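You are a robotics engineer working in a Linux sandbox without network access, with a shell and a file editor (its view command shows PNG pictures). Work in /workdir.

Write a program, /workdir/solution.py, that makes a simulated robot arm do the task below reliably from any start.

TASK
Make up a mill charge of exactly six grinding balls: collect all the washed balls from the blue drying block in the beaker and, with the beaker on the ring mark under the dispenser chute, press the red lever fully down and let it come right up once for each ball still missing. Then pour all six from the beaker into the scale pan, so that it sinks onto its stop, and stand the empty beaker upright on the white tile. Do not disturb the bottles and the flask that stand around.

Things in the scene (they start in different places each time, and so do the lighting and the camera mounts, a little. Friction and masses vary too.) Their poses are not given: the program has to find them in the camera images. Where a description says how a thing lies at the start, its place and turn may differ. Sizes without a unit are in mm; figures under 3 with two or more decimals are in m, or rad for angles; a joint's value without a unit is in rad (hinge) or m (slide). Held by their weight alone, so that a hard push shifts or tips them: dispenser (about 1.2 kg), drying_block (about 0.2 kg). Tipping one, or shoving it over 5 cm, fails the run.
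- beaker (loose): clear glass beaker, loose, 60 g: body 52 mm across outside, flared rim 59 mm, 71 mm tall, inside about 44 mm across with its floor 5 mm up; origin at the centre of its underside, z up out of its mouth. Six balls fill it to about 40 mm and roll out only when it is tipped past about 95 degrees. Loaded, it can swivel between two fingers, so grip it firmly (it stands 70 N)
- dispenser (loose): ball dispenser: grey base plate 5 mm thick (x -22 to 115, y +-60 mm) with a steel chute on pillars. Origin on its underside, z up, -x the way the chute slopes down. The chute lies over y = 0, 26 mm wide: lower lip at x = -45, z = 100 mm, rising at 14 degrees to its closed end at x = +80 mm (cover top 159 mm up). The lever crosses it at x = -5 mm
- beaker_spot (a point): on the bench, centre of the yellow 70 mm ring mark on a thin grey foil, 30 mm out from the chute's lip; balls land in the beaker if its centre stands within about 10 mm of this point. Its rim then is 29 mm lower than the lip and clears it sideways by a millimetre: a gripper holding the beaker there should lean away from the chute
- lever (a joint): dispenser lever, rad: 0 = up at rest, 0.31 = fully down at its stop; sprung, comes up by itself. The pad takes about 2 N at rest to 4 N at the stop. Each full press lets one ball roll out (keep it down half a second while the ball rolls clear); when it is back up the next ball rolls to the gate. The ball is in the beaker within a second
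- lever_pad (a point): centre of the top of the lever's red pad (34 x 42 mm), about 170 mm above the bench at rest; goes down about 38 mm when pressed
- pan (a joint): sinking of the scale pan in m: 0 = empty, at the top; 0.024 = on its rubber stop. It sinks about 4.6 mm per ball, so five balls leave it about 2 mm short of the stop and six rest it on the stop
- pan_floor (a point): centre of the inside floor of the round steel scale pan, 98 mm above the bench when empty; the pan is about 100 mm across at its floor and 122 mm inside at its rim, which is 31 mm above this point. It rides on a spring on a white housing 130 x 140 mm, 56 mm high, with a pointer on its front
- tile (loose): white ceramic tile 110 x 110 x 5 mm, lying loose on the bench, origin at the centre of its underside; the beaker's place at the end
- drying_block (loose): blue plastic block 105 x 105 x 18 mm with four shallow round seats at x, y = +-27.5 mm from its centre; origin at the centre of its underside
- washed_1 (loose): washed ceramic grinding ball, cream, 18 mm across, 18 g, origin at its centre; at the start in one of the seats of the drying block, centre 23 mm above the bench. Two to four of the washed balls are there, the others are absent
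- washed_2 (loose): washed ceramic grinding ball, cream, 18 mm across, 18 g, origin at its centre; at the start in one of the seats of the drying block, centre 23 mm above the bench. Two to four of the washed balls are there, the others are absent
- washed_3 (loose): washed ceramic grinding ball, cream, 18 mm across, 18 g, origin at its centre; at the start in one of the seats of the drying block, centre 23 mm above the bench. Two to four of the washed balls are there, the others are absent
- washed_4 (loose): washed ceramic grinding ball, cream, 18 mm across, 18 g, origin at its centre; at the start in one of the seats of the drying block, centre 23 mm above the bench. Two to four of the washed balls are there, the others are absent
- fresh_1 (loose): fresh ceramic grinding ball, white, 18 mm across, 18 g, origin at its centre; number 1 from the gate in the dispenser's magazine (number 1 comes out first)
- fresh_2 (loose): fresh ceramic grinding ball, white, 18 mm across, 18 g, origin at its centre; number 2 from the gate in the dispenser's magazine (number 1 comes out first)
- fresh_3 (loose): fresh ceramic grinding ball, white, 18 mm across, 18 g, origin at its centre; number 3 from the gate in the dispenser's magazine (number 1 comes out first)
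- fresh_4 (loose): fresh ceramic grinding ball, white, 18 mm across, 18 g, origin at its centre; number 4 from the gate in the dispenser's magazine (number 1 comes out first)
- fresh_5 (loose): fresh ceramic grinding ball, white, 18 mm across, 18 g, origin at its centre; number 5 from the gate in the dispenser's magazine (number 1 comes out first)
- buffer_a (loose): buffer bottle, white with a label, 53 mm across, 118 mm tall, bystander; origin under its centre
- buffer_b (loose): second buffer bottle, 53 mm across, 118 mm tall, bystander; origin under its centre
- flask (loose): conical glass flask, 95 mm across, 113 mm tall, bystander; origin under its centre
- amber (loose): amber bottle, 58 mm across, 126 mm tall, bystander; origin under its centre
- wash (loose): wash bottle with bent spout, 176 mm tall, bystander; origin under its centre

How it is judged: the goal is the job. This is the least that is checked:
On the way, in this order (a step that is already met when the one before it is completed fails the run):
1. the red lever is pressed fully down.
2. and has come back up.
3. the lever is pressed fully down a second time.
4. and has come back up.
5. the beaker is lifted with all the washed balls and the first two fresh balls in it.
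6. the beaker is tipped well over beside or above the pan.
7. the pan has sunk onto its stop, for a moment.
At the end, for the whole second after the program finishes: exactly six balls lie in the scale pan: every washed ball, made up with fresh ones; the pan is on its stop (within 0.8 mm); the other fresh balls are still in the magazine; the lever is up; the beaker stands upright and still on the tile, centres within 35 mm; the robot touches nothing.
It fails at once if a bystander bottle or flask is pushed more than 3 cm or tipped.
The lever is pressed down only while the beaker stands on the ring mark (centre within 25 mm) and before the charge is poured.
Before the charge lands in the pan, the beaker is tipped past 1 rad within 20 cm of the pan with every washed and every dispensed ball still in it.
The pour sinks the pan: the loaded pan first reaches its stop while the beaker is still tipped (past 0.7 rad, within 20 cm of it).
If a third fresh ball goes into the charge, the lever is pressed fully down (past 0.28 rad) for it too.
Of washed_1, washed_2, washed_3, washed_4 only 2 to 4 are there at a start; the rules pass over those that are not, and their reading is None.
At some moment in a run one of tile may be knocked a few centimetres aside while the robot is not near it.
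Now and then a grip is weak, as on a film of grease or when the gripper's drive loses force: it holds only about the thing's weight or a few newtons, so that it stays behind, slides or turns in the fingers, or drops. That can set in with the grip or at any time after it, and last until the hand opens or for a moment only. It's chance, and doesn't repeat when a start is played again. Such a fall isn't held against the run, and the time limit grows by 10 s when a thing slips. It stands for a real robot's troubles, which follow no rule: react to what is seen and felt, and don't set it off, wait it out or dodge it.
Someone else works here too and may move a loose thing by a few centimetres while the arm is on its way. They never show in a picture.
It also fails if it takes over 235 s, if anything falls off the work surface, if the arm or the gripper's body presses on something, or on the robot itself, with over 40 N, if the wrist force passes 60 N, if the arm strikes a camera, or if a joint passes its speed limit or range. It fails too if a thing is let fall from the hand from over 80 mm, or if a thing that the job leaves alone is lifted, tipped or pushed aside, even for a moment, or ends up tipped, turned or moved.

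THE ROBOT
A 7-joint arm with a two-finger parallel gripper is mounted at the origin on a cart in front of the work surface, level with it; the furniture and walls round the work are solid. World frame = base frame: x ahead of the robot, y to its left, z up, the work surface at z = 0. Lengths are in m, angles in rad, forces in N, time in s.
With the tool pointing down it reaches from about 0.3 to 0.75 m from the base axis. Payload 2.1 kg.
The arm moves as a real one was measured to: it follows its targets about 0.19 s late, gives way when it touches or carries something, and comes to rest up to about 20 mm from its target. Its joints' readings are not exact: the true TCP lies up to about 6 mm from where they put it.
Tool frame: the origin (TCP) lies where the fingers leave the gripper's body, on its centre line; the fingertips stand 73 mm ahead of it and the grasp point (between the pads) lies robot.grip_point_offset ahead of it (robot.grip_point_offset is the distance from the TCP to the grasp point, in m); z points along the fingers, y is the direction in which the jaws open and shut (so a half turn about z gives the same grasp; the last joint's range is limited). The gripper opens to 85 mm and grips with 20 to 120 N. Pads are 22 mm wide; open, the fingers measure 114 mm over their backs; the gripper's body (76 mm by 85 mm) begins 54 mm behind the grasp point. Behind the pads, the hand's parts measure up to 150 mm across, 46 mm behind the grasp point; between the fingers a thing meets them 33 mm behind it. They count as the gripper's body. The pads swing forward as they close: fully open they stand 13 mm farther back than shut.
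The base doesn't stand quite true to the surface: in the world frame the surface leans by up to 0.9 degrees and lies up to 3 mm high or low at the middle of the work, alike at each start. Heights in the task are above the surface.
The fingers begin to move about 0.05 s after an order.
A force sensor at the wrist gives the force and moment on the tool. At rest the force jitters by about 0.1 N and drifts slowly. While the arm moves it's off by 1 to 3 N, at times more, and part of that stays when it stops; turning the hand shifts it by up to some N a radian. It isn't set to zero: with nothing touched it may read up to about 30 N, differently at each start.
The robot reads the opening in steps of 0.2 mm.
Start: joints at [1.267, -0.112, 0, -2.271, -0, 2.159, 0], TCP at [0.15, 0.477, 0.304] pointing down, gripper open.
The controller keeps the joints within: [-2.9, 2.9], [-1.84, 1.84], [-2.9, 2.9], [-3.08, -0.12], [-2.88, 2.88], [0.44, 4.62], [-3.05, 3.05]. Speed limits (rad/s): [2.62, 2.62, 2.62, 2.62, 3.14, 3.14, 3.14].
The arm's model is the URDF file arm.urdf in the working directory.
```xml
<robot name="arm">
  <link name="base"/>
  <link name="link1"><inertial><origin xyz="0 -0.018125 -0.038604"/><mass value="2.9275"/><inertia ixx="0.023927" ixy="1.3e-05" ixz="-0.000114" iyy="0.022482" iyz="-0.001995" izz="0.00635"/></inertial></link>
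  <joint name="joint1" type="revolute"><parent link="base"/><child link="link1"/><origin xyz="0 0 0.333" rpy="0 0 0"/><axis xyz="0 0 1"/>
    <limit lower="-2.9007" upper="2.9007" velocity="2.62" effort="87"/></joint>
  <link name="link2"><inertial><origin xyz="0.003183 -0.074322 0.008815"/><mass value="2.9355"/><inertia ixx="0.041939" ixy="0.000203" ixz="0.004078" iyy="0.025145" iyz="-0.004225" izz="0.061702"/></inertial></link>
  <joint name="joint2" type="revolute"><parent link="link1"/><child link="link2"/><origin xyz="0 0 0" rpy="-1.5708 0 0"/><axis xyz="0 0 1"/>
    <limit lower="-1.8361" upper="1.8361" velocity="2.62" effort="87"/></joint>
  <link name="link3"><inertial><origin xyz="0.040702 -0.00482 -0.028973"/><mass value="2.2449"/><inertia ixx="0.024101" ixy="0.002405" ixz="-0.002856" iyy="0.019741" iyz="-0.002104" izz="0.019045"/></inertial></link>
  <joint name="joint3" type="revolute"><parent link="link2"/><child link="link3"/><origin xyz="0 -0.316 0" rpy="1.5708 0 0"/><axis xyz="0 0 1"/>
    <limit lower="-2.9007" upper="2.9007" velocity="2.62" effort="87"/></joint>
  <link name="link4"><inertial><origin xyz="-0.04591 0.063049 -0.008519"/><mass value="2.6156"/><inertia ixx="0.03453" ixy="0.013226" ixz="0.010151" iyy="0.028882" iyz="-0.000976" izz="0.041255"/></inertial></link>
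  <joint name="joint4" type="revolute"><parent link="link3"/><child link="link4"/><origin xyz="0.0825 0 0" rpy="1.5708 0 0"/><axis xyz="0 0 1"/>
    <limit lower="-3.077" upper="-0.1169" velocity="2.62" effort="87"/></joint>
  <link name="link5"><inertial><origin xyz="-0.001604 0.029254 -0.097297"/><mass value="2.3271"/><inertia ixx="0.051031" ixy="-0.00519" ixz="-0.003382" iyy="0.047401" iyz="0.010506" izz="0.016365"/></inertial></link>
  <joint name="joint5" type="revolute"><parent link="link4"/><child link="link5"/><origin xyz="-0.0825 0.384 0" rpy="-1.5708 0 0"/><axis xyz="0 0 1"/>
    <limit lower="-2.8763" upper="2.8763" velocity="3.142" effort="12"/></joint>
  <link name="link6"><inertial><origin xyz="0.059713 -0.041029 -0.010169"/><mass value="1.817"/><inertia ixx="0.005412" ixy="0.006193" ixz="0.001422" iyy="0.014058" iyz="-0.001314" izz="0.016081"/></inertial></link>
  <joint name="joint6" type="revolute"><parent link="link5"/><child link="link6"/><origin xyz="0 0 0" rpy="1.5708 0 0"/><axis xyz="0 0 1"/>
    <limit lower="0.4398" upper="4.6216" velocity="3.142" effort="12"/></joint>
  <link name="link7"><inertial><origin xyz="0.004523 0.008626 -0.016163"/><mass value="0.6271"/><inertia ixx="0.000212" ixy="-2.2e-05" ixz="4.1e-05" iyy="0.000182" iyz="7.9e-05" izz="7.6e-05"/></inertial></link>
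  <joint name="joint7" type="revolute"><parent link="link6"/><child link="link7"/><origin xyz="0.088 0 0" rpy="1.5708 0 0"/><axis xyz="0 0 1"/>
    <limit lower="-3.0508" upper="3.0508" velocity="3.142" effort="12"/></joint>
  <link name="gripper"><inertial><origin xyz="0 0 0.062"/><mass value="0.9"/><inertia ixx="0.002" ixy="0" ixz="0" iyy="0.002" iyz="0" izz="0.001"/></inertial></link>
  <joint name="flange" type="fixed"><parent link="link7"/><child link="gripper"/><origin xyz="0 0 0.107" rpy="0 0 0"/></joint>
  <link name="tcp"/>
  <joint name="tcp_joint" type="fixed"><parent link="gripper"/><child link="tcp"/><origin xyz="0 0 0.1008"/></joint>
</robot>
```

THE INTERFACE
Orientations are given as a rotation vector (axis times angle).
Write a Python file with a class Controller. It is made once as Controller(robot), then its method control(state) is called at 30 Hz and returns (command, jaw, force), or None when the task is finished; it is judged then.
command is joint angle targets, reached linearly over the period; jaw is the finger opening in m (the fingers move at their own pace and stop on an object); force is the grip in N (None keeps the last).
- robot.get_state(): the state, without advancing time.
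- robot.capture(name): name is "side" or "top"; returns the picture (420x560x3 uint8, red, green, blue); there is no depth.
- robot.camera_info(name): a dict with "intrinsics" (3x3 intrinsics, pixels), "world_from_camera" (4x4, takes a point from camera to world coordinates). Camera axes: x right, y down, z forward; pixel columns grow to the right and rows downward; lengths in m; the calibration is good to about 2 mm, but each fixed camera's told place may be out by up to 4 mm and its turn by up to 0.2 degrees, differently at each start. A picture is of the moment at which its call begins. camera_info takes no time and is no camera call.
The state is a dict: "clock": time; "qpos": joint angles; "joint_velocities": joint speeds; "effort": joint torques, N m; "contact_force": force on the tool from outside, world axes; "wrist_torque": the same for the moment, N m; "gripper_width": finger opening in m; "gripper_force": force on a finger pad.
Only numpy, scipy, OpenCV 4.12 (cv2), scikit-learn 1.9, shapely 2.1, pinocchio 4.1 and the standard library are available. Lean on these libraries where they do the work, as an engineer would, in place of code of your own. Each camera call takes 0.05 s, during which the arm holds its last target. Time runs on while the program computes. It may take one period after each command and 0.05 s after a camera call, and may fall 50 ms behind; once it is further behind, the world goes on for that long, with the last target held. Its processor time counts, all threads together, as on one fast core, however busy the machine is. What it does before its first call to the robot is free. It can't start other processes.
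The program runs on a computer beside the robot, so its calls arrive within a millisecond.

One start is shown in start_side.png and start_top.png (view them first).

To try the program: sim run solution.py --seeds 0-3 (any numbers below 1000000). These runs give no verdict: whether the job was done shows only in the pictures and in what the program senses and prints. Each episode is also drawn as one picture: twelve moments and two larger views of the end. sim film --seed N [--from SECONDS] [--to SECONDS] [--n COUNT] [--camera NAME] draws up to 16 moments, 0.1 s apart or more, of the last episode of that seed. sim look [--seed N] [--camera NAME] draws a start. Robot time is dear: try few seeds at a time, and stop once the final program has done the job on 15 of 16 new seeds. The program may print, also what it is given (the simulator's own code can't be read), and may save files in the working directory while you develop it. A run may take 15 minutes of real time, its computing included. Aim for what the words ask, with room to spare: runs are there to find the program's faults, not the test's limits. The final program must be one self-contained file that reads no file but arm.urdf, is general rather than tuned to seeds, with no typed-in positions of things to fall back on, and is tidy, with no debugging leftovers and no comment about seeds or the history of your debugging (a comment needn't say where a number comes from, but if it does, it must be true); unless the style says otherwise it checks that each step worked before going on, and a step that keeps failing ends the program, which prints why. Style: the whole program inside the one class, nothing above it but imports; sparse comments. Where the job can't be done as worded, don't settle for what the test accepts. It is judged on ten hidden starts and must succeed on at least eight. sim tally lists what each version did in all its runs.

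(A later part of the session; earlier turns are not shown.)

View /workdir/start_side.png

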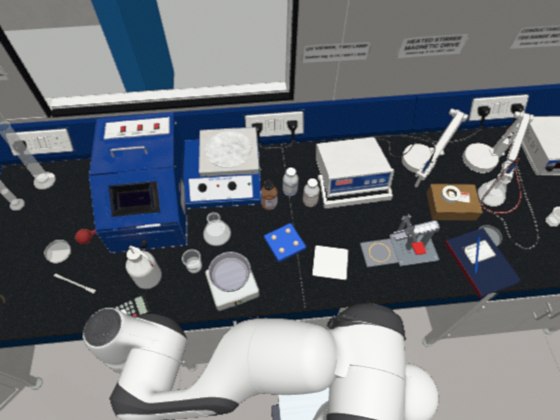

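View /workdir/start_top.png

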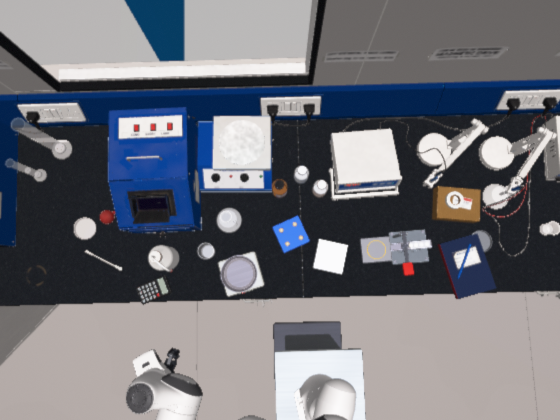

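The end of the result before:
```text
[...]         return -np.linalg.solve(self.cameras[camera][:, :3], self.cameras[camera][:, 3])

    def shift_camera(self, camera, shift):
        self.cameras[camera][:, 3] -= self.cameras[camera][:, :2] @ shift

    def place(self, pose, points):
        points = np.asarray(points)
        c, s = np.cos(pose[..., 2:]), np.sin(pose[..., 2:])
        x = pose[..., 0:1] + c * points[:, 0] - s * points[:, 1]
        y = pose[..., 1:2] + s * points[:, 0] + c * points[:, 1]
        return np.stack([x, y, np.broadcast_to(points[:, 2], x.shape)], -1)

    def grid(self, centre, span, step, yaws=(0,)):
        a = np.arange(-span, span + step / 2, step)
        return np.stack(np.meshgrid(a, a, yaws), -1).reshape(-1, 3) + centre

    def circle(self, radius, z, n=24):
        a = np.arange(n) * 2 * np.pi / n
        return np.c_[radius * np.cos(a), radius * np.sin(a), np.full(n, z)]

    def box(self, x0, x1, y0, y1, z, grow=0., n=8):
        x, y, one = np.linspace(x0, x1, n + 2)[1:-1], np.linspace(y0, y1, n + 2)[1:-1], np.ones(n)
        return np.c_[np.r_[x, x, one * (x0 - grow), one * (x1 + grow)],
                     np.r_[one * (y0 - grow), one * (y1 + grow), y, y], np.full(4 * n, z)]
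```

View /workdir/pics/part_1_1004.png

```bash
cd /workdir && sed -n 312,580p solution.py
```

```bash
cd /workdir && sed -n 580,835p solution.py
```

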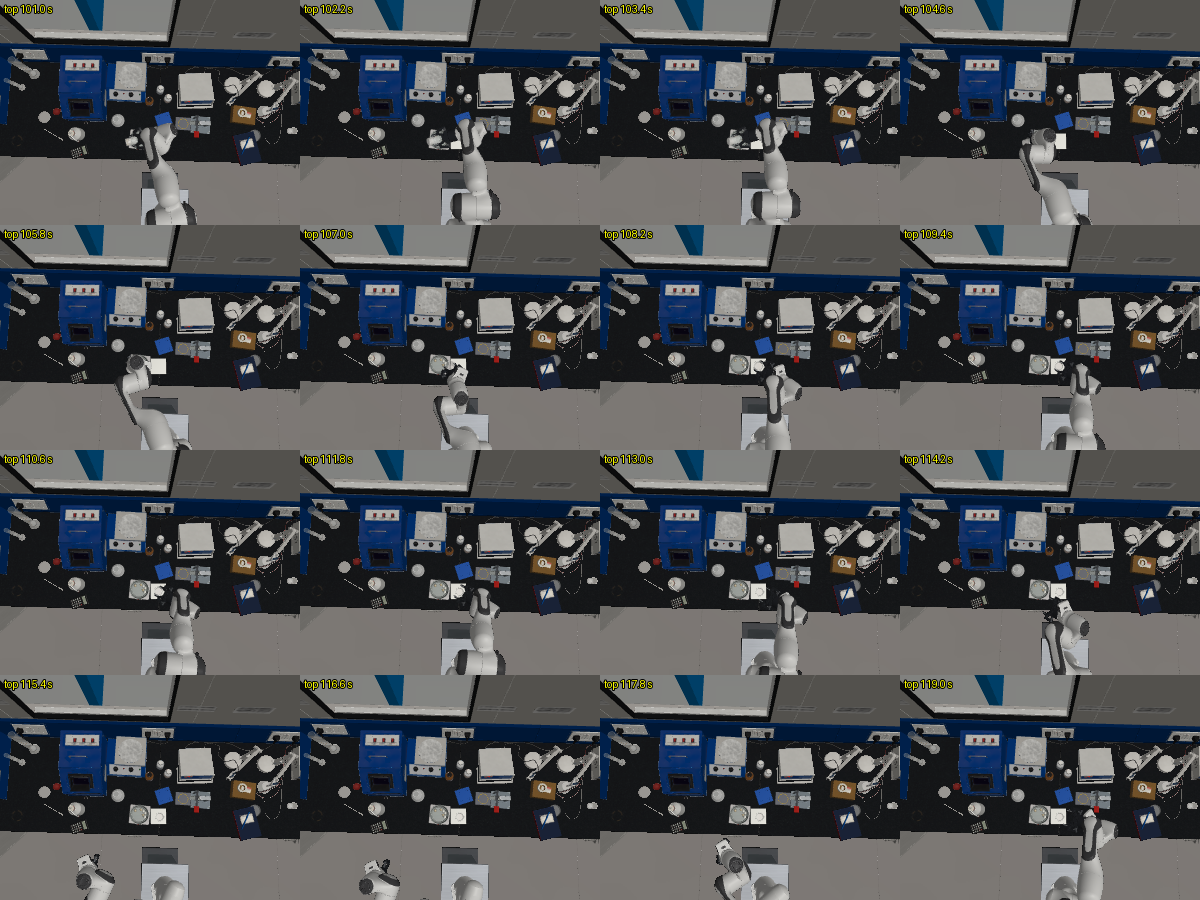

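```text
            yield from self.retry(self.seat_beaker, 'the beaker does not stay on the ring mark')
            return False
        top = self.lever_stance()
        yaw = self.things['dispenser'][2]

        def along(depth):
            # The lever swings square to the sloping chute, and its pad bulges outwards on the way.
            x, y = depth / 4 - .002, -.003 * np.clip(depth / .02, 0, 1)
            return top + [x * np.cos(yaw) - y * np.sin(yaw), x * np.sin(yaw) + y * np.cos(yaw), -depth, 0, 0]

        def travel():
            return top[2] - self.hand(self.joints)[0][2]

        yield from self.go(along(-.01), direct=.03)
        yield from self.settle(.002)
        firm, jammed = self.pushed(6.5), self.pushed(14)
        if not (yield from self.move(along(0), along(.024), speed=.04, until=jammed)):
            yield from self.move(along(.05), speed=.014, until=lambda: jammed() or (firm() and travel() > .032))
        self.touching = True
        yield from self.move(self.pose - [0, 0, .001, 0, 0], speed=.02)
        yield from self.wait(.7)
        depth = travel()
        self.touching = False
        yield from self.move(along(min(depth, .02)), along(0), along(-.02), speed=.05)
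        yield from self.wait(.5)
        self.say(f'the lever went down {1e3 * depth:.0f} mm')
        return .029 < depth < .045

    def lever_stance(self):
        dispenser = self.things['dispenser']
        point = self.place(dispenser, [self.PAD])[0] + [0, 0, self.bench + self.TIP]
        return self.choose([[p] for p in self.stances(point, [dispenser[2] + np.pi / 2], [0])], ignore=['dispenser'])[0]

    def deliver(self):
        yield from self.collect()
        if not (yield from self.take_beaker(.85)):
            return False
        yield from self.lift_beaker(.06)
        yield from self.approach(lambda: self.pour_arc()[0], 'pan', speed=.25, spin=1.)
        arc = self.pour_arc()
        yield from self.go(arc[0], speed=.15)
        yield from self.move(*arc[1:4], speed=.15, spin=.8)
        yield from self.move(*arc[4:], speed=.1, spin=.3)
        yield from self.wait(1.5)
        yield from self.move(*[p + [0, 0, .01, 0, 0] for p in arc[-2:1:-1]], speed=.2)
        yield from self.retry(self.park, 'the beaker does not stay on the tile')
        yield from self.overview()
        spots = self.grid(self.things['pan'] * [1, 1, 0], .048, .001)
        count = len(self.spot_balls(spots[np.linalg.norm(spots[:, :2] - self.things['pan'][:2], axis=1) < .046], .085, 13))
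        self.say(f'{count} balls in the pan')
        if not self.parked():
            yield from self.retry(self.park, 'the beaker does not stay on the tile')
        if count > 6 or (count < 6 and self.state['clock'] > self.LAST_REPOUR):
            raise RuntimeError(f'{count} balls are seen in the pan, not six')
        return count == 6

    def pour_arc(self):
        """Hand poses that tip the beaker about the lower lip of its mouth, just over the pan."""
        lean, height = self.grip['lean'], self.grip['height']
        options = []
        for yaw in self.pose[3] + np.arange(-6, 7) * .2:
            ahead = np.sign(lean) * np.array([np.cos(yaw), np.sin(yaw), 0])
            arc = []
            for tilt in (.4, .8, 1.1, 1.35, 1.55, 1.8, 2.05):
                c, s = np.cos(tilt), np.sin(tilt)
                lip = np.r_[self.things['pan'][:2], self.bench + .141 + .071 * max(c, -.08)] - .02 * ahead
                point = lip - (.071 - height) * (s * ahead + [0, 0, c]) - .0295 * (c * ahead - [0, 0, s])
                arc.append(np.r_[point, yaw, lean - np.sign(lean) * tilt])
            options.append(arc)
        return self.choose(options, ignore=['pan'])

    def park(self):
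        if not self.grip:
            if not (yield from self.take_beaker(.55, .75)):
                return False
            yield from self.lift_beaker(.05)
        yield from self.find('tile')
        yield from self.approach(lambda: self.tile_stance() + [0, 0, .045, 0, 0], 'tile')
        goal = self.tile_stance()
        yield from self.go(goal + [0, 0, .03, 0, 0])
        yield from self.set_down(goal)
        yield from self.find('tile', 'beaker')
        return self.parked()

    def parked(self):
        error = np.linalg.norm((self.things['beaker'] - self.things['tile'])[:2])
        self.say(f'the beaker is {1e3 * error:.0f} mm from the middle of the tile')
        return error < .022 and not self.lying

    def tile_stance(self):
        point = np.r_[self.things['tile'][:2], self.bench + self.THICKNESS['tile'] + self.grip['height']]
        options = self.stances(point, np.arange(0, 6.28, np.pi / 12), [self.grip['lean']], flip=False)
        return self.choose([[p, self.back(p, .035, .06), p + [0, 0, .07, 0, 0], p + [0, 0, .13, 0, 0]] for p in options])[0]

    # ---- handling the beaker

    def ring(self):
        return self.place(self.things['dispenser'], [self.RING])[0, :2]

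    def on_tile(self, at):
        return self.outline('tile').buffer(-.015).contains(shapely.Point(at[:2]))

    def floor(self, at):
        return self.bench + self.THICKNESS['tile'] * self.on_tile(at)

    def headings(self, at):
        """The directions in which the fingers may point at a beaker; by the chute, only towards it."""
        if np.linalg.norm(at - self.ring()) < .04:
            return self.things['dispenser'][2] + np.arange(-2, 3) * .15
        return np.arange(0, 6.28, np.pi / 12)

    def ring_spot(self):
        """The place nearest the middle of the ring where the beaker clears the block and the tile."""
        spots = self.grid(np.r_[self.ring(), 0], .012, .001)[:, :2]
        room = shapely.distance(shapely.points(spots), self.outline('block') | self.outline('tile'))
        return spots[np.argmin(np.linalg.norm(spots - self.ring(), axis=1) + 10 * (.03 - room).clip(0))]

    def spot_error(self):
        return np.linalg.norm(self.ring_spot() - self.ring())

    def ring_stance(self):
        lean = self.grip['lean']
        headings = self.headings(self.ring()) + np.pi * (lean < 0)
        point = np.r_[self.ring_spot(), self.bench + self.grip['height']]
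        return self.choose([[p] for p in self.stances(point, headings, [lean], flip=False)], ignore=['block'])[0]

    def away(self, out, up):
        """A step away from the chute and upwards."""
        yaw = self.things['dispenser'][2]
        return np.array([-out * np.cos(yaw), -out * np.sin(yaw), up, 0, 0])

    def back(self, pose, out, up):
        """A pose raised and drawn back, so that the top camera sees past the hand."""
        return pose + np.r_[-out * np.sign(pose[4]) * np.array([np.cos(pose[3]), np.sin(pose[3])]), up, 0, 0]

    def take_beaker(self, *leans):
        def height(lean):
            # The less the hand leans, the higher it grips, to keep the rim clear of the finger links.
            return .072 - .027 * abs(lean)

        def stance():
            x, y, yaw = self.things['beaker']
            if self.lying:
                point = self.place(self.things['beaker'], [(height(1.05) - .0355, 0, self.floor([x, y]) + .028)])[0]
                options, costs = self.stances(point, [yaw], [1.05 - np.pi / 2]), None
            else:
                options = [p for lean in leans for p in
                           self.stances([x, y, self.floor([x, y]) + height(lean)], self.headings(np.array([x, y])), [lean])]
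                costs = [.02 * abs(abs(p[4]) - leans[0]) + .02 * sum(np.abs(p - b).max() < .3 for b in self.blocked) for p in options]
            return self.choose([[p, self.back(p, .035, .055)] for p in options], costs, ignore=['beaker'])

        self.jaw, self.force = .08, 54
        yield from self.approach(lambda: stance()[1], 'beaker')
        grasp = stance()[0]
        yield from self.go(grasp + [0, 0, .045, 0, 0], direct=.05)
        if (yield from self.move(grasp, speed=.055, until=self.pushed(5))):
            self.blocked.append(grasp)
        else:
            yield from self.settle(.0015)
            if (yield from self.close(.046, .06)):
                lean = grasp[4] - np.sign(grasp[4]) * np.pi / 2 * self.lying
                self.grip = dict(lean=lean, height=height(lean), width=self.state['gripper_width'], watched=True,
                                 origin=None if self.lying else grasp)
                self.lying = False
                return True
        self.say('missed the beaker')
        self.jaw = .08
        yield from self.wait(.5)
        yield from self.move(self.pose + [0, 0, .045, 0, 0], self.back(self.pose, .035, .065), speed=.1)
        yield from self.find('beaker', clear=True)
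        return False

    def lift_beaker(self, height):
        start = self.pose
        if np.linalg.norm(start[:2] - self.ring()) < .04 and height > .02:
            out = .012 + max(0, -(start[:2] - self.ring()) @ self.away(1, 0)[:2])
            yield from self.move(start + [0, 0, .008, 0, 0], start + self.away(out - .005, .021), start + self.away(out, .035),
                                 start + self.away(out, height), speed=.05)
        else:
            yield from self.move(start + [0, 0, height, 0, 0], speed=.08)

    def set_down(self, goal):
        self.grip['watched'] = False
        if not (yield from self.move(goal + [0, 0, .011, 0, 0], speed=.04, until=self.pushed(4))):
            yield from self.settle(.0015)
            yield from self.touch(.011 + self.grip['height'] - .022)
        self.touching = True
        yield from self.move(np.r_[self.pose[:2], self.hand(self.joints)[0][2], self.pose[3:]], speed=.02)
        self.jaw, self.grip = .08, None
        yield from self.wait(.5)
        self.touching = False
        self.things['beaker'][:2] = self.pose[:2]
        yield from self.move(self.pose + [0, 0, .03, 0, 0], self.back(self.pose, .035, .06), speed=.15)

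    def put_aside(self):
        """Stands the held beaker on the nearest free piece of bench."""
        def stance():
            taken = shapely.union_all([self.outline(name) for name in self.things if name != 'beaker'])
            spots = self.grid(np.r_[self.pose[:2], self.bench + self.grip['height']], .16, .02)
            free = (shapely.distance(shapely.points(spots[:, :2]), taken) > .035) & (spots[:, 0] > self.WORKSPACE[0][0] + .04)
            options = [np.r_[p, self.pose[3] + turn, self.grip['lean']] for p in spots[free] for turn in (0, -.7, .7)]
            costs = [np.linalg.norm(p[:2] - self.pose[:2]) / 8 for p in options]
            return self.choose([[p, self.back(p, .035, .06)] for p in options], costs)[0]

        yield from self.approach(lambda: stance() + [0, 0, .03, 0, 0], 'tile', speed=.25)
        goal = stance()
        yield from self.go(goal + [0, 0, .03, 0, 0], speed=.25)
        yield from self.set_down(goal)

    def weak(self):
        return self.state['gripper_force'] < .4 * self.force

    def slipping(self):
        return abs(self.state['gripper_width'] - self.grip['width']) > .0017 or self.weak()

    def recover(self):
        """After the grip on the beaker gave way: frees the hand and takes stock."""
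        self.say('the grip on the beaker gave way')
        self.grip['watched'] = False
        yield from self.wait(.2)
        origin = self.grip['origin']
        if self.state['gripper_width'] < .04:
            self.jaw, self.grip = .08, None
            yield from self.wait(.5)
            yield from self.move(self.pose + [0, 0, .04, 0, 0], speed=.1)
        elif origin is not None and np.linalg.norm((self.pose - origin)[:2]) < .025:
            if self.pose[2] > origin[2] + .03:
                yield from self.move(np.r_[self.pose[:2], origin[2] + .03, origin[3:]], speed=.08, until=self.pushed(5))
            yield from self.set_down(origin)
        else:
            tilt = self.pose[4] - self.grip['lean']
            if abs(tilt) > 1:
                yield from self.move(self.pose + [0, 0, .04, 0, .5 * np.sign(tilt) - tilt], speed=.15)
            yield from self.put_aside()
        yield from self.overview()

    def stand_up(self):
        if (yield from self.take_beaker()):
            yield from self.lift_beaker(.05)
            yield from self.put_aside()
            yield from self.overview()
        return not self.lying

    # ---- motion

    def servo(self):
        """The target that makes the soft, sticky arm follow self.q."""
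        past = self.trail
        v = (self.q - past[-1]) / self.DT
        a = (self.q - 2 * past[-1] + past[-2]) / self.DT ** 2
        error = past[-self.DELAY] - self.joints
        self.trail = past[1:] + [self.q]
        J = pin.computeFrameJacobian(self.model, self.data, self.q, self.flange, pin.LOCAL_WORLD_ALIGNED)
        K = self.JOINT_K + J.T @ self.HAND_K @ J
        D = self.JOINT_D + J.T @ self.HAND_D @ J
        drive = v / .004
        if not self.touching:
            self.load = np.clip(self.load + 1.5 * self.DT * K @ error.clip(-.01, .01), -4, 4)
            drive = drive + .8 * np.tanh(error / .0025)
        inertia = pin.crba(self.model, self.data, self.q)
        torque = D @ v + inertia @ a.clip(-4, 4) + self.FRICTION * drive.clip(-1, 1) + self.load
        return self.q + np.linalg.solve(K, torque)

    def hand(self, q):
        pin.framesForwardKinematics(self.model, self.data, q)
        frame = self.data.oMf[self.tcp]
        return frame.translation + self.reach * frame.rotation[:, 2], frame.rotation.copy()

    def turn(self, pose):
```

```text
    def turn(self, pose):
        return pin.rpy.rpyToMatrix(np.pi, -pose[4], pose[3])

    def ik(self, pose, q):
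        R = self.turn(pose)
        p = pose[:3] - self.reach * R[:, 2]
        for _ in range(15):
            J = pin.computeFrameJacobian(self.model, self.data, q, self.tcp, pin.LOCAL_WORLD_ALIGNED)
            frame = pin.updateFramePlacement(self.model, self.data, self.tcp)
            error = np.concatenate([p - frame.translation, pin.log3(R @ frame.rotation.T)])
            if np.abs(error).max() < 2e-5:
                inside = (q > self.model.lowerPositionLimit + .1) & (q < self.model.upperPositionLimit - .1)
                return q if inside.all() else None
            J[:, 2] = 0
            step = J.T @ np.linalg.solve(J @ J.T + 1e-6 * np.eye(6), error)
            q = q + step / max(1, 2 * np.abs(step).max())
        return None

    def solve(self, pose):
        """Joint angles for a pose, or None if it is out of reach or near the wrist's singularity."""
        bearing = np.arctan2(pose[1], pose[0])
        q = np.array([bearing, 0, 0, -2.2, 0, 2.2, bearing - pose[3]])
        for share in np.linspace(0, 1, 2 + int(abs(pose[4]) / .4)):
            q = self.ik(pose * [1, 1, 1, 1, share], q)
            if q is None:
                return None
        roomy = q[3] > -2.92 and abs(q[4]) < 1.9 and abs(q[6]) < 2.8
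        return q if roomy and (q[5] < 2.98 or abs(pose[4]) < .01) else None

    def plan(self, waypoints):
        poses, qs = [self.pose], [self.q]
        for goal in waypoints:
            gap = goal - poses[-1]
            n = 1 + int(max(np.linalg.norm(gap[:3]) / .02, np.abs(gap[3:]).max() / .08))
            for pose in np.linspace(poses[-1], goal, n + 1)[1:]:
                q = self.ik(pose, qs[-1])
                if q is None or np.abs(q - qs[-1]).max() > .45:
                    return None
                poses.append(pose)
                qs.append(q)
        return np.c_[poses, qs]

    def move(self, *waypoints, speed=.35, spin=1.5, until=None):
        """Follows straight lines with rounded corners; returns True if `until` cut it short."""
        path = self.plan(waypoints)
        if path is None:
            raise RuntimeError(f'the arm cannot reach {np.round(waypoints[-1], 3)}')
        step = np.diff(path, axis=0)
        spans = np.maximum(np.linalg.norm(step[:, :3], axis=1) / speed, np.abs(step[:, 3:]).max(1) / spin)
        times = np.r_[0, np.cumsum(spans + 1e-6)]
        window = signal.windows.hann(int(np.clip(speed * 60, 8, 20)))[1:-1]
        ticks = np.arange(2 - len(window), times[-1] / self.DT + len(window)) * self.DT
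        smooth = [np.convolve(np.interp(ticks, times, column), window / window.sum(), 'valid') for column in path.T]
        for row in np.transpose(smooth):
            self.pose, self.q = row[:5], row[5:]
            yield
            if self.grip and self.grip['watched'] and self.slipping():
                raise InterruptedError
            if until and until():
                return True
        return False

    def go(self, goal, direct=.012, **options):
        """Travels to a pose at the lowest height that clears everything on the way."""
        start = self.pose
        if np.linalg.norm((goal - start)[:2]) < direct and np.abs(goal - start)[3:].max() < .35:
            return (yield from self.move(goal, **{'speed': .12, **options}))
        routes = []
        for z in np.arange(max(start[2], goal[2]), .36, .025):
            first, last = np.r_[start[:2], z, start[3:]], np.r_[goal[:2], z, goal[3:]]
            upright = [(first + share * (last - first)) * [1, 1, 1, 1, 0] for share in (.3, .7)]
            square = [[p * [1, 1, 1, 1, 0], np.r_[p[:3], np.arctan2(p[1], p[0]), 0]] for p in (first, last)]
            for way in ([first, last], [first, *upright, last], [first, *square[0], *square[1][::-1], last]):
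                path = self.plan(way + [goal])
                if path is not None and (path[:, 10] < 3.02)[np.abs(path[:, 4]) > .1].all():
                    routes.append((self.clearance(path[path[:, 2] > z - 1e-4, 5:][::2]), way))
                    break
            if routes and routes[-1][0] > .02:
                break
        if not routes:
            raise RuntimeError(f'there is no way to {np.round(goal, 3)}')
        return (yield from self.move(*max(routes, key=lambda r: r[0])[1], goal, **options))

    def approach(self, stance, *names, **options):
        """Goes to stance() and looks again from there, in case things were moved meanwhile."""
        for _ in range(3):
            before = np.array([self.things[name][:2] for name in names])
            if (yield from self.go(stance(), **options)):
                return
            yield from self.find(*names)
            if np.abs(before - [self.things[name][:2] for name in names]).max() < .006:
                return

    def wait(self, seconds):
        for _ in range(round(seconds / self.DT)):
            yield

    def settle(self, tolerance):
        yield from self.wait(.13)
        for _ in range(25):
            if np.linalg.norm(self.hand(self.joints)[0] - self.pose[:3]) < tolerance:
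                return
            yield

    def pushed(self, newtons):
        rest = self.state['contact_force'][2]
        return lambda: self.state['contact_force'][2] - rest > newtons

    def touch(self, depth):
        yield from self.wait(.1)
        felt = yield from self.move(self.pose - [0, 0, depth, 0, 0], speed=.016, until=self.pushed(2.5))
        yield from self.wait(.1)
        return felt

    def close(self, least, most):
        self.jaw = 0.
        widths = []
        while len(widths) < 8 or (np.ptp(widths[-5:]) > .0005 and len(widths) < 45):
            widths.append(self.state['gripper_width'])
            yield
        return least < widths[-1] < most and not self.weak()

    # ---- clearance

    def spheres(self, q, jaw):
        point, R = self.hand(q)
        finger = (jaw / 2 + .005, .005 - 2 * jaw ** 2, .012), (jaw / 2 + .014, -.028, .018), (.035 + jaw / 4, -.055, .021)
        local = self.HAND + [(0, side * y, z, r) for side in (-1, 1) for y, z, r in finger]
        parts = [(point, R, np.array(local))]
        parts += [(self.data.oMi[j].translation, self.data.oMi[j].rotation, np.array(s)) for j, s in self.ARM.items()]
        return np.vstack([np.c_[p + s[:, :3] @ R.T, s[:, 3]] for p, R, s in parts])

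    def clearance(self, qs, ignore=(), jaw=0):
        jaw = self.state['gripper_width'] if self.grip else max(jaw, self.jaw)
        balls = [self.spheres(q, jaw) for q in qs]
        if self.grip:
            ignore = [*ignore, 'beaker']
            down = np.array([-np.sin(self.grip['lean']), 0, np.cos(self.grip['lean'])])
            balls += [np.r_[p + R @ down * depth, .036] for p, R in map(self.hand, qs) for depth in (0, .025)]
        balls = np.vstack(balls)
        known = np.vstack([self.place(pose, self.solid(name)) for name, pose in self.things.items() if name not in ignore])
        gaps = [tree.query(balls[:, :3], distance_upper_bound=.15)[0] for tree in (self.clutter, spatial.cKDTree(known))]
        return (np.minimum(*gaps) - balls[:, 3]).min()

    def solid(self, name):
        """Points on the parts of a thing that the hand could run into."""
        if name == 'dispenser':
            chute = [(x, y, .111 + x / 4 + z) for x in np.arange(-.045, .09, .012)
                     for y in (-.013, .013) for z in (0, .028 * (x > -.02))]
            return np.array(chute + [(x, y, .17) for x in (-.02, .005) for y in np.arange(-.1, .06, .012)])
        return {'pan': lambda: np.vstack([self.circle(r, z) for r, z in ((.062, .129), (.035, .129), (.055, .1))]
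                                       + [self.box(-.065, .065, -.07, .07, .056, n=14)]),
                'beaker': lambda: np.vstack([self.circle(.0295, .071), self.circle(.026, .035)]),
                'block': lambda: self.box(-.036, .036, -.036, .036, .03),
                'tile': lambda: np.zeros((0, 3))}[name]()

    def outline(self, name, pose=None):
        pose = self.things[name] if pose is None else pose
        if name == 'beaker':
            return shapely.Point(pose[:2]).buffer(.024)
        h = .07 if name == 'pan' else self.HALF_SIDE.get(name)
        x0, x1, y = (-h, h, h) if h else (-.022, .115, .06)
        return shapely.Polygon(self.place(pose, [(x0, -y, 0), (x1, -y, 0), (x1, y, 0), (x0, y, 0)])[:, :2])

    def stances(self, point, headings, leans, flip=True):
        """Hand poses at a point, with the equivalent half and whole turns of the wrist."""
        bearing = np.arctan2(point[1], point[0])
        return [np.r_[point, heading + k * np.pi, lean * (-1) ** k] for heading in headings for lean in leans
                for k in range(-4, 5, 1 if flip else 2) if abs(heading + k * np.pi - bearing) < 2.8]

    def choose(self, options, costs=None, **scene):
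        """The reachable list of poses with the most room around it and the least turning."""
        best, best_merit = None, -np.inf
        costs = np.zeros(len(options)) if costs is None else np.array(costs)
        costs = costs + [.003 * abs(poses[0][3] - self.pose[3]) for poses in options]
        for i in np.argsort(costs):
            if .03 - costs[i] <= best_merit:
                break
            qs = [self.solve(pose) for pose in options[i]]
            overhead = [self.solve(np.r_[pose[:2], .26, pose[3:]]) for pose in options[i][:2]]
            if all(q is not None for q in qs + overhead):
                merit = min(self.clearance(qs, **scene), .03) - costs[i]
                if merit > best_merit:
                    best, best_merit = options[i], merit
        if best is None:
            raise RuntimeError('no hand pose for the next step is within reach')
        return [pose.copy() for pose in best]

    # ---- looking

    def survey(self):
        self.snap()
        self.empty_bench = self.channel('top', 'grey')
        for name in ('block', 'tile'):
            self.locate(name, ['top'])
        gaps = [pose - self.fit(self.shapes[name], self.grid(pose, .016, .002), ['side'])[0] for name, pose in self.things.items()]
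        self.shift_camera('side', np.mean(gaps, axis=0)[:2])
        for name in ('dispenser', 'pan', 'beaker'):
            self.locate(name)
        self.map_clutter()

    def map_clutter(self):
        """The visual hull of whatever stands on the dark bench besides the known things."""
        masks, white = {}, {}
        for name, image in self.images.items():
            light = np.nan_to_num(image.max(2), nan=255)
            bench = ndimage.grey_opening(ndimage.median_filter(light, 3), 41).clip(0, 85)
            mask = (light > bench + 28) | (np.ptp(image, axis=2) > 20)
            mask |= ndimage.binary_dilation(self.channel(name, 'yellow') > 30, iterations=3) & (light < 150)
            masks[name], white[name] = np.uint8(ndimage.binary_fill_holes(mask)), image.min(2) > 130
        masks['top'][np.isnan(self.images['top'][..., 0])] = 0
        for name, pose in self.things.items():
            base = {'dispenser': self.box(-.13, .12, -.066, .066, 0, .004), 'pan': self.circle(.1, .03),
                    'beaker': self.circle(.028, 0)}.get(name, self.box(-.06, .06, -.06, .06, 0, .006))
            pixels = self.project('top', self.place(pose, np.vstack([base, self.solid(name)])))
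            hull = cv2.convexHull(pixels.round().astype(np.int32))
            cv2.fillConvexPoly(masks['top'], hull, 0)
            cv2.polylines(masks['top'], [hull], True, 0, 3)
        bulky = cv2.morphologyEx(masks['top'], cv2.MORPH_OPEN, np.ones((5, 5)))
        white['top'] &= masks['top'] > ndimage.maximum_filter(bulky, 3)
        white['side'] = ndimage.maximum_filter(white['side'], 3)
        masks['top'] = bulky
        (x0, x1), (y0, y1) = self.WORKSPACE
        axes = np.arange(x0 + .02, x1 + .1, .006), np.arange(y0, y1, .006), np.arange(.005, .26, .01)
        cells = np.stack(np.meshgrid(*axes, indexing='ij'), -1)
        full, thin = (np.all([self.sample(name, np.float32(m), cells) > .5 for name, m in views.items()], axis=0)
                      for views in (masks, white))
        full = np.logical_and.accumulate(full, axis=2)
        # Small footprints are bottles, at most 176 mm tall; thin white shapes that high are a spout.
        labels, _ = ndimage.label(full[..., 0])
        full &= (np.bincount(labels.ravel())[labels] > 350)[..., None] | (cells[..., 2] < .18)
        full |= thin & (abs(cells[..., 2] - .15) < .03)
        self.clutter = spatial.cKDTree(cells[full & ~ndimage.binary_erosion(full)])

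    def snap(self):
        """Takes both pictures and blanks the arm out of them."""
        self.images = {}
        for name in self.cameras:
            image = self.robot.capture(name).astype(np.float32)
            image[self.arm_mask(name, self.joints) > 0] = np.nan
            self.images[name] = image

    def arm_mask(self, camera, q):
        balls = self.spheres(q, self.state['gripper_width'])
        depth = balls[:, :3] @ self.cameras[camera][2, :3] + self.cameras[camera][2, 3]
        focal = np.linalg.norm(np.cross(self.cameras[camera][0, :3], self.cameras[camera][2, :3]))
        mask = np.zeros((420, 560), np.uint8)
        for centre, radius in zip(self.project(camera, balls[:, :3]), 1.08 * focal * balls[:, 3] / depth):
            cv2.circle(mask, centre.round().astype(int).tolist(), int(radius + .5), 1, -1)
        return mask

    def overview(self):
        if np.abs(self.pose - self.home).max() > .01:
            yield from self.go(self.home)
        yield from self.find(*self.things)
```

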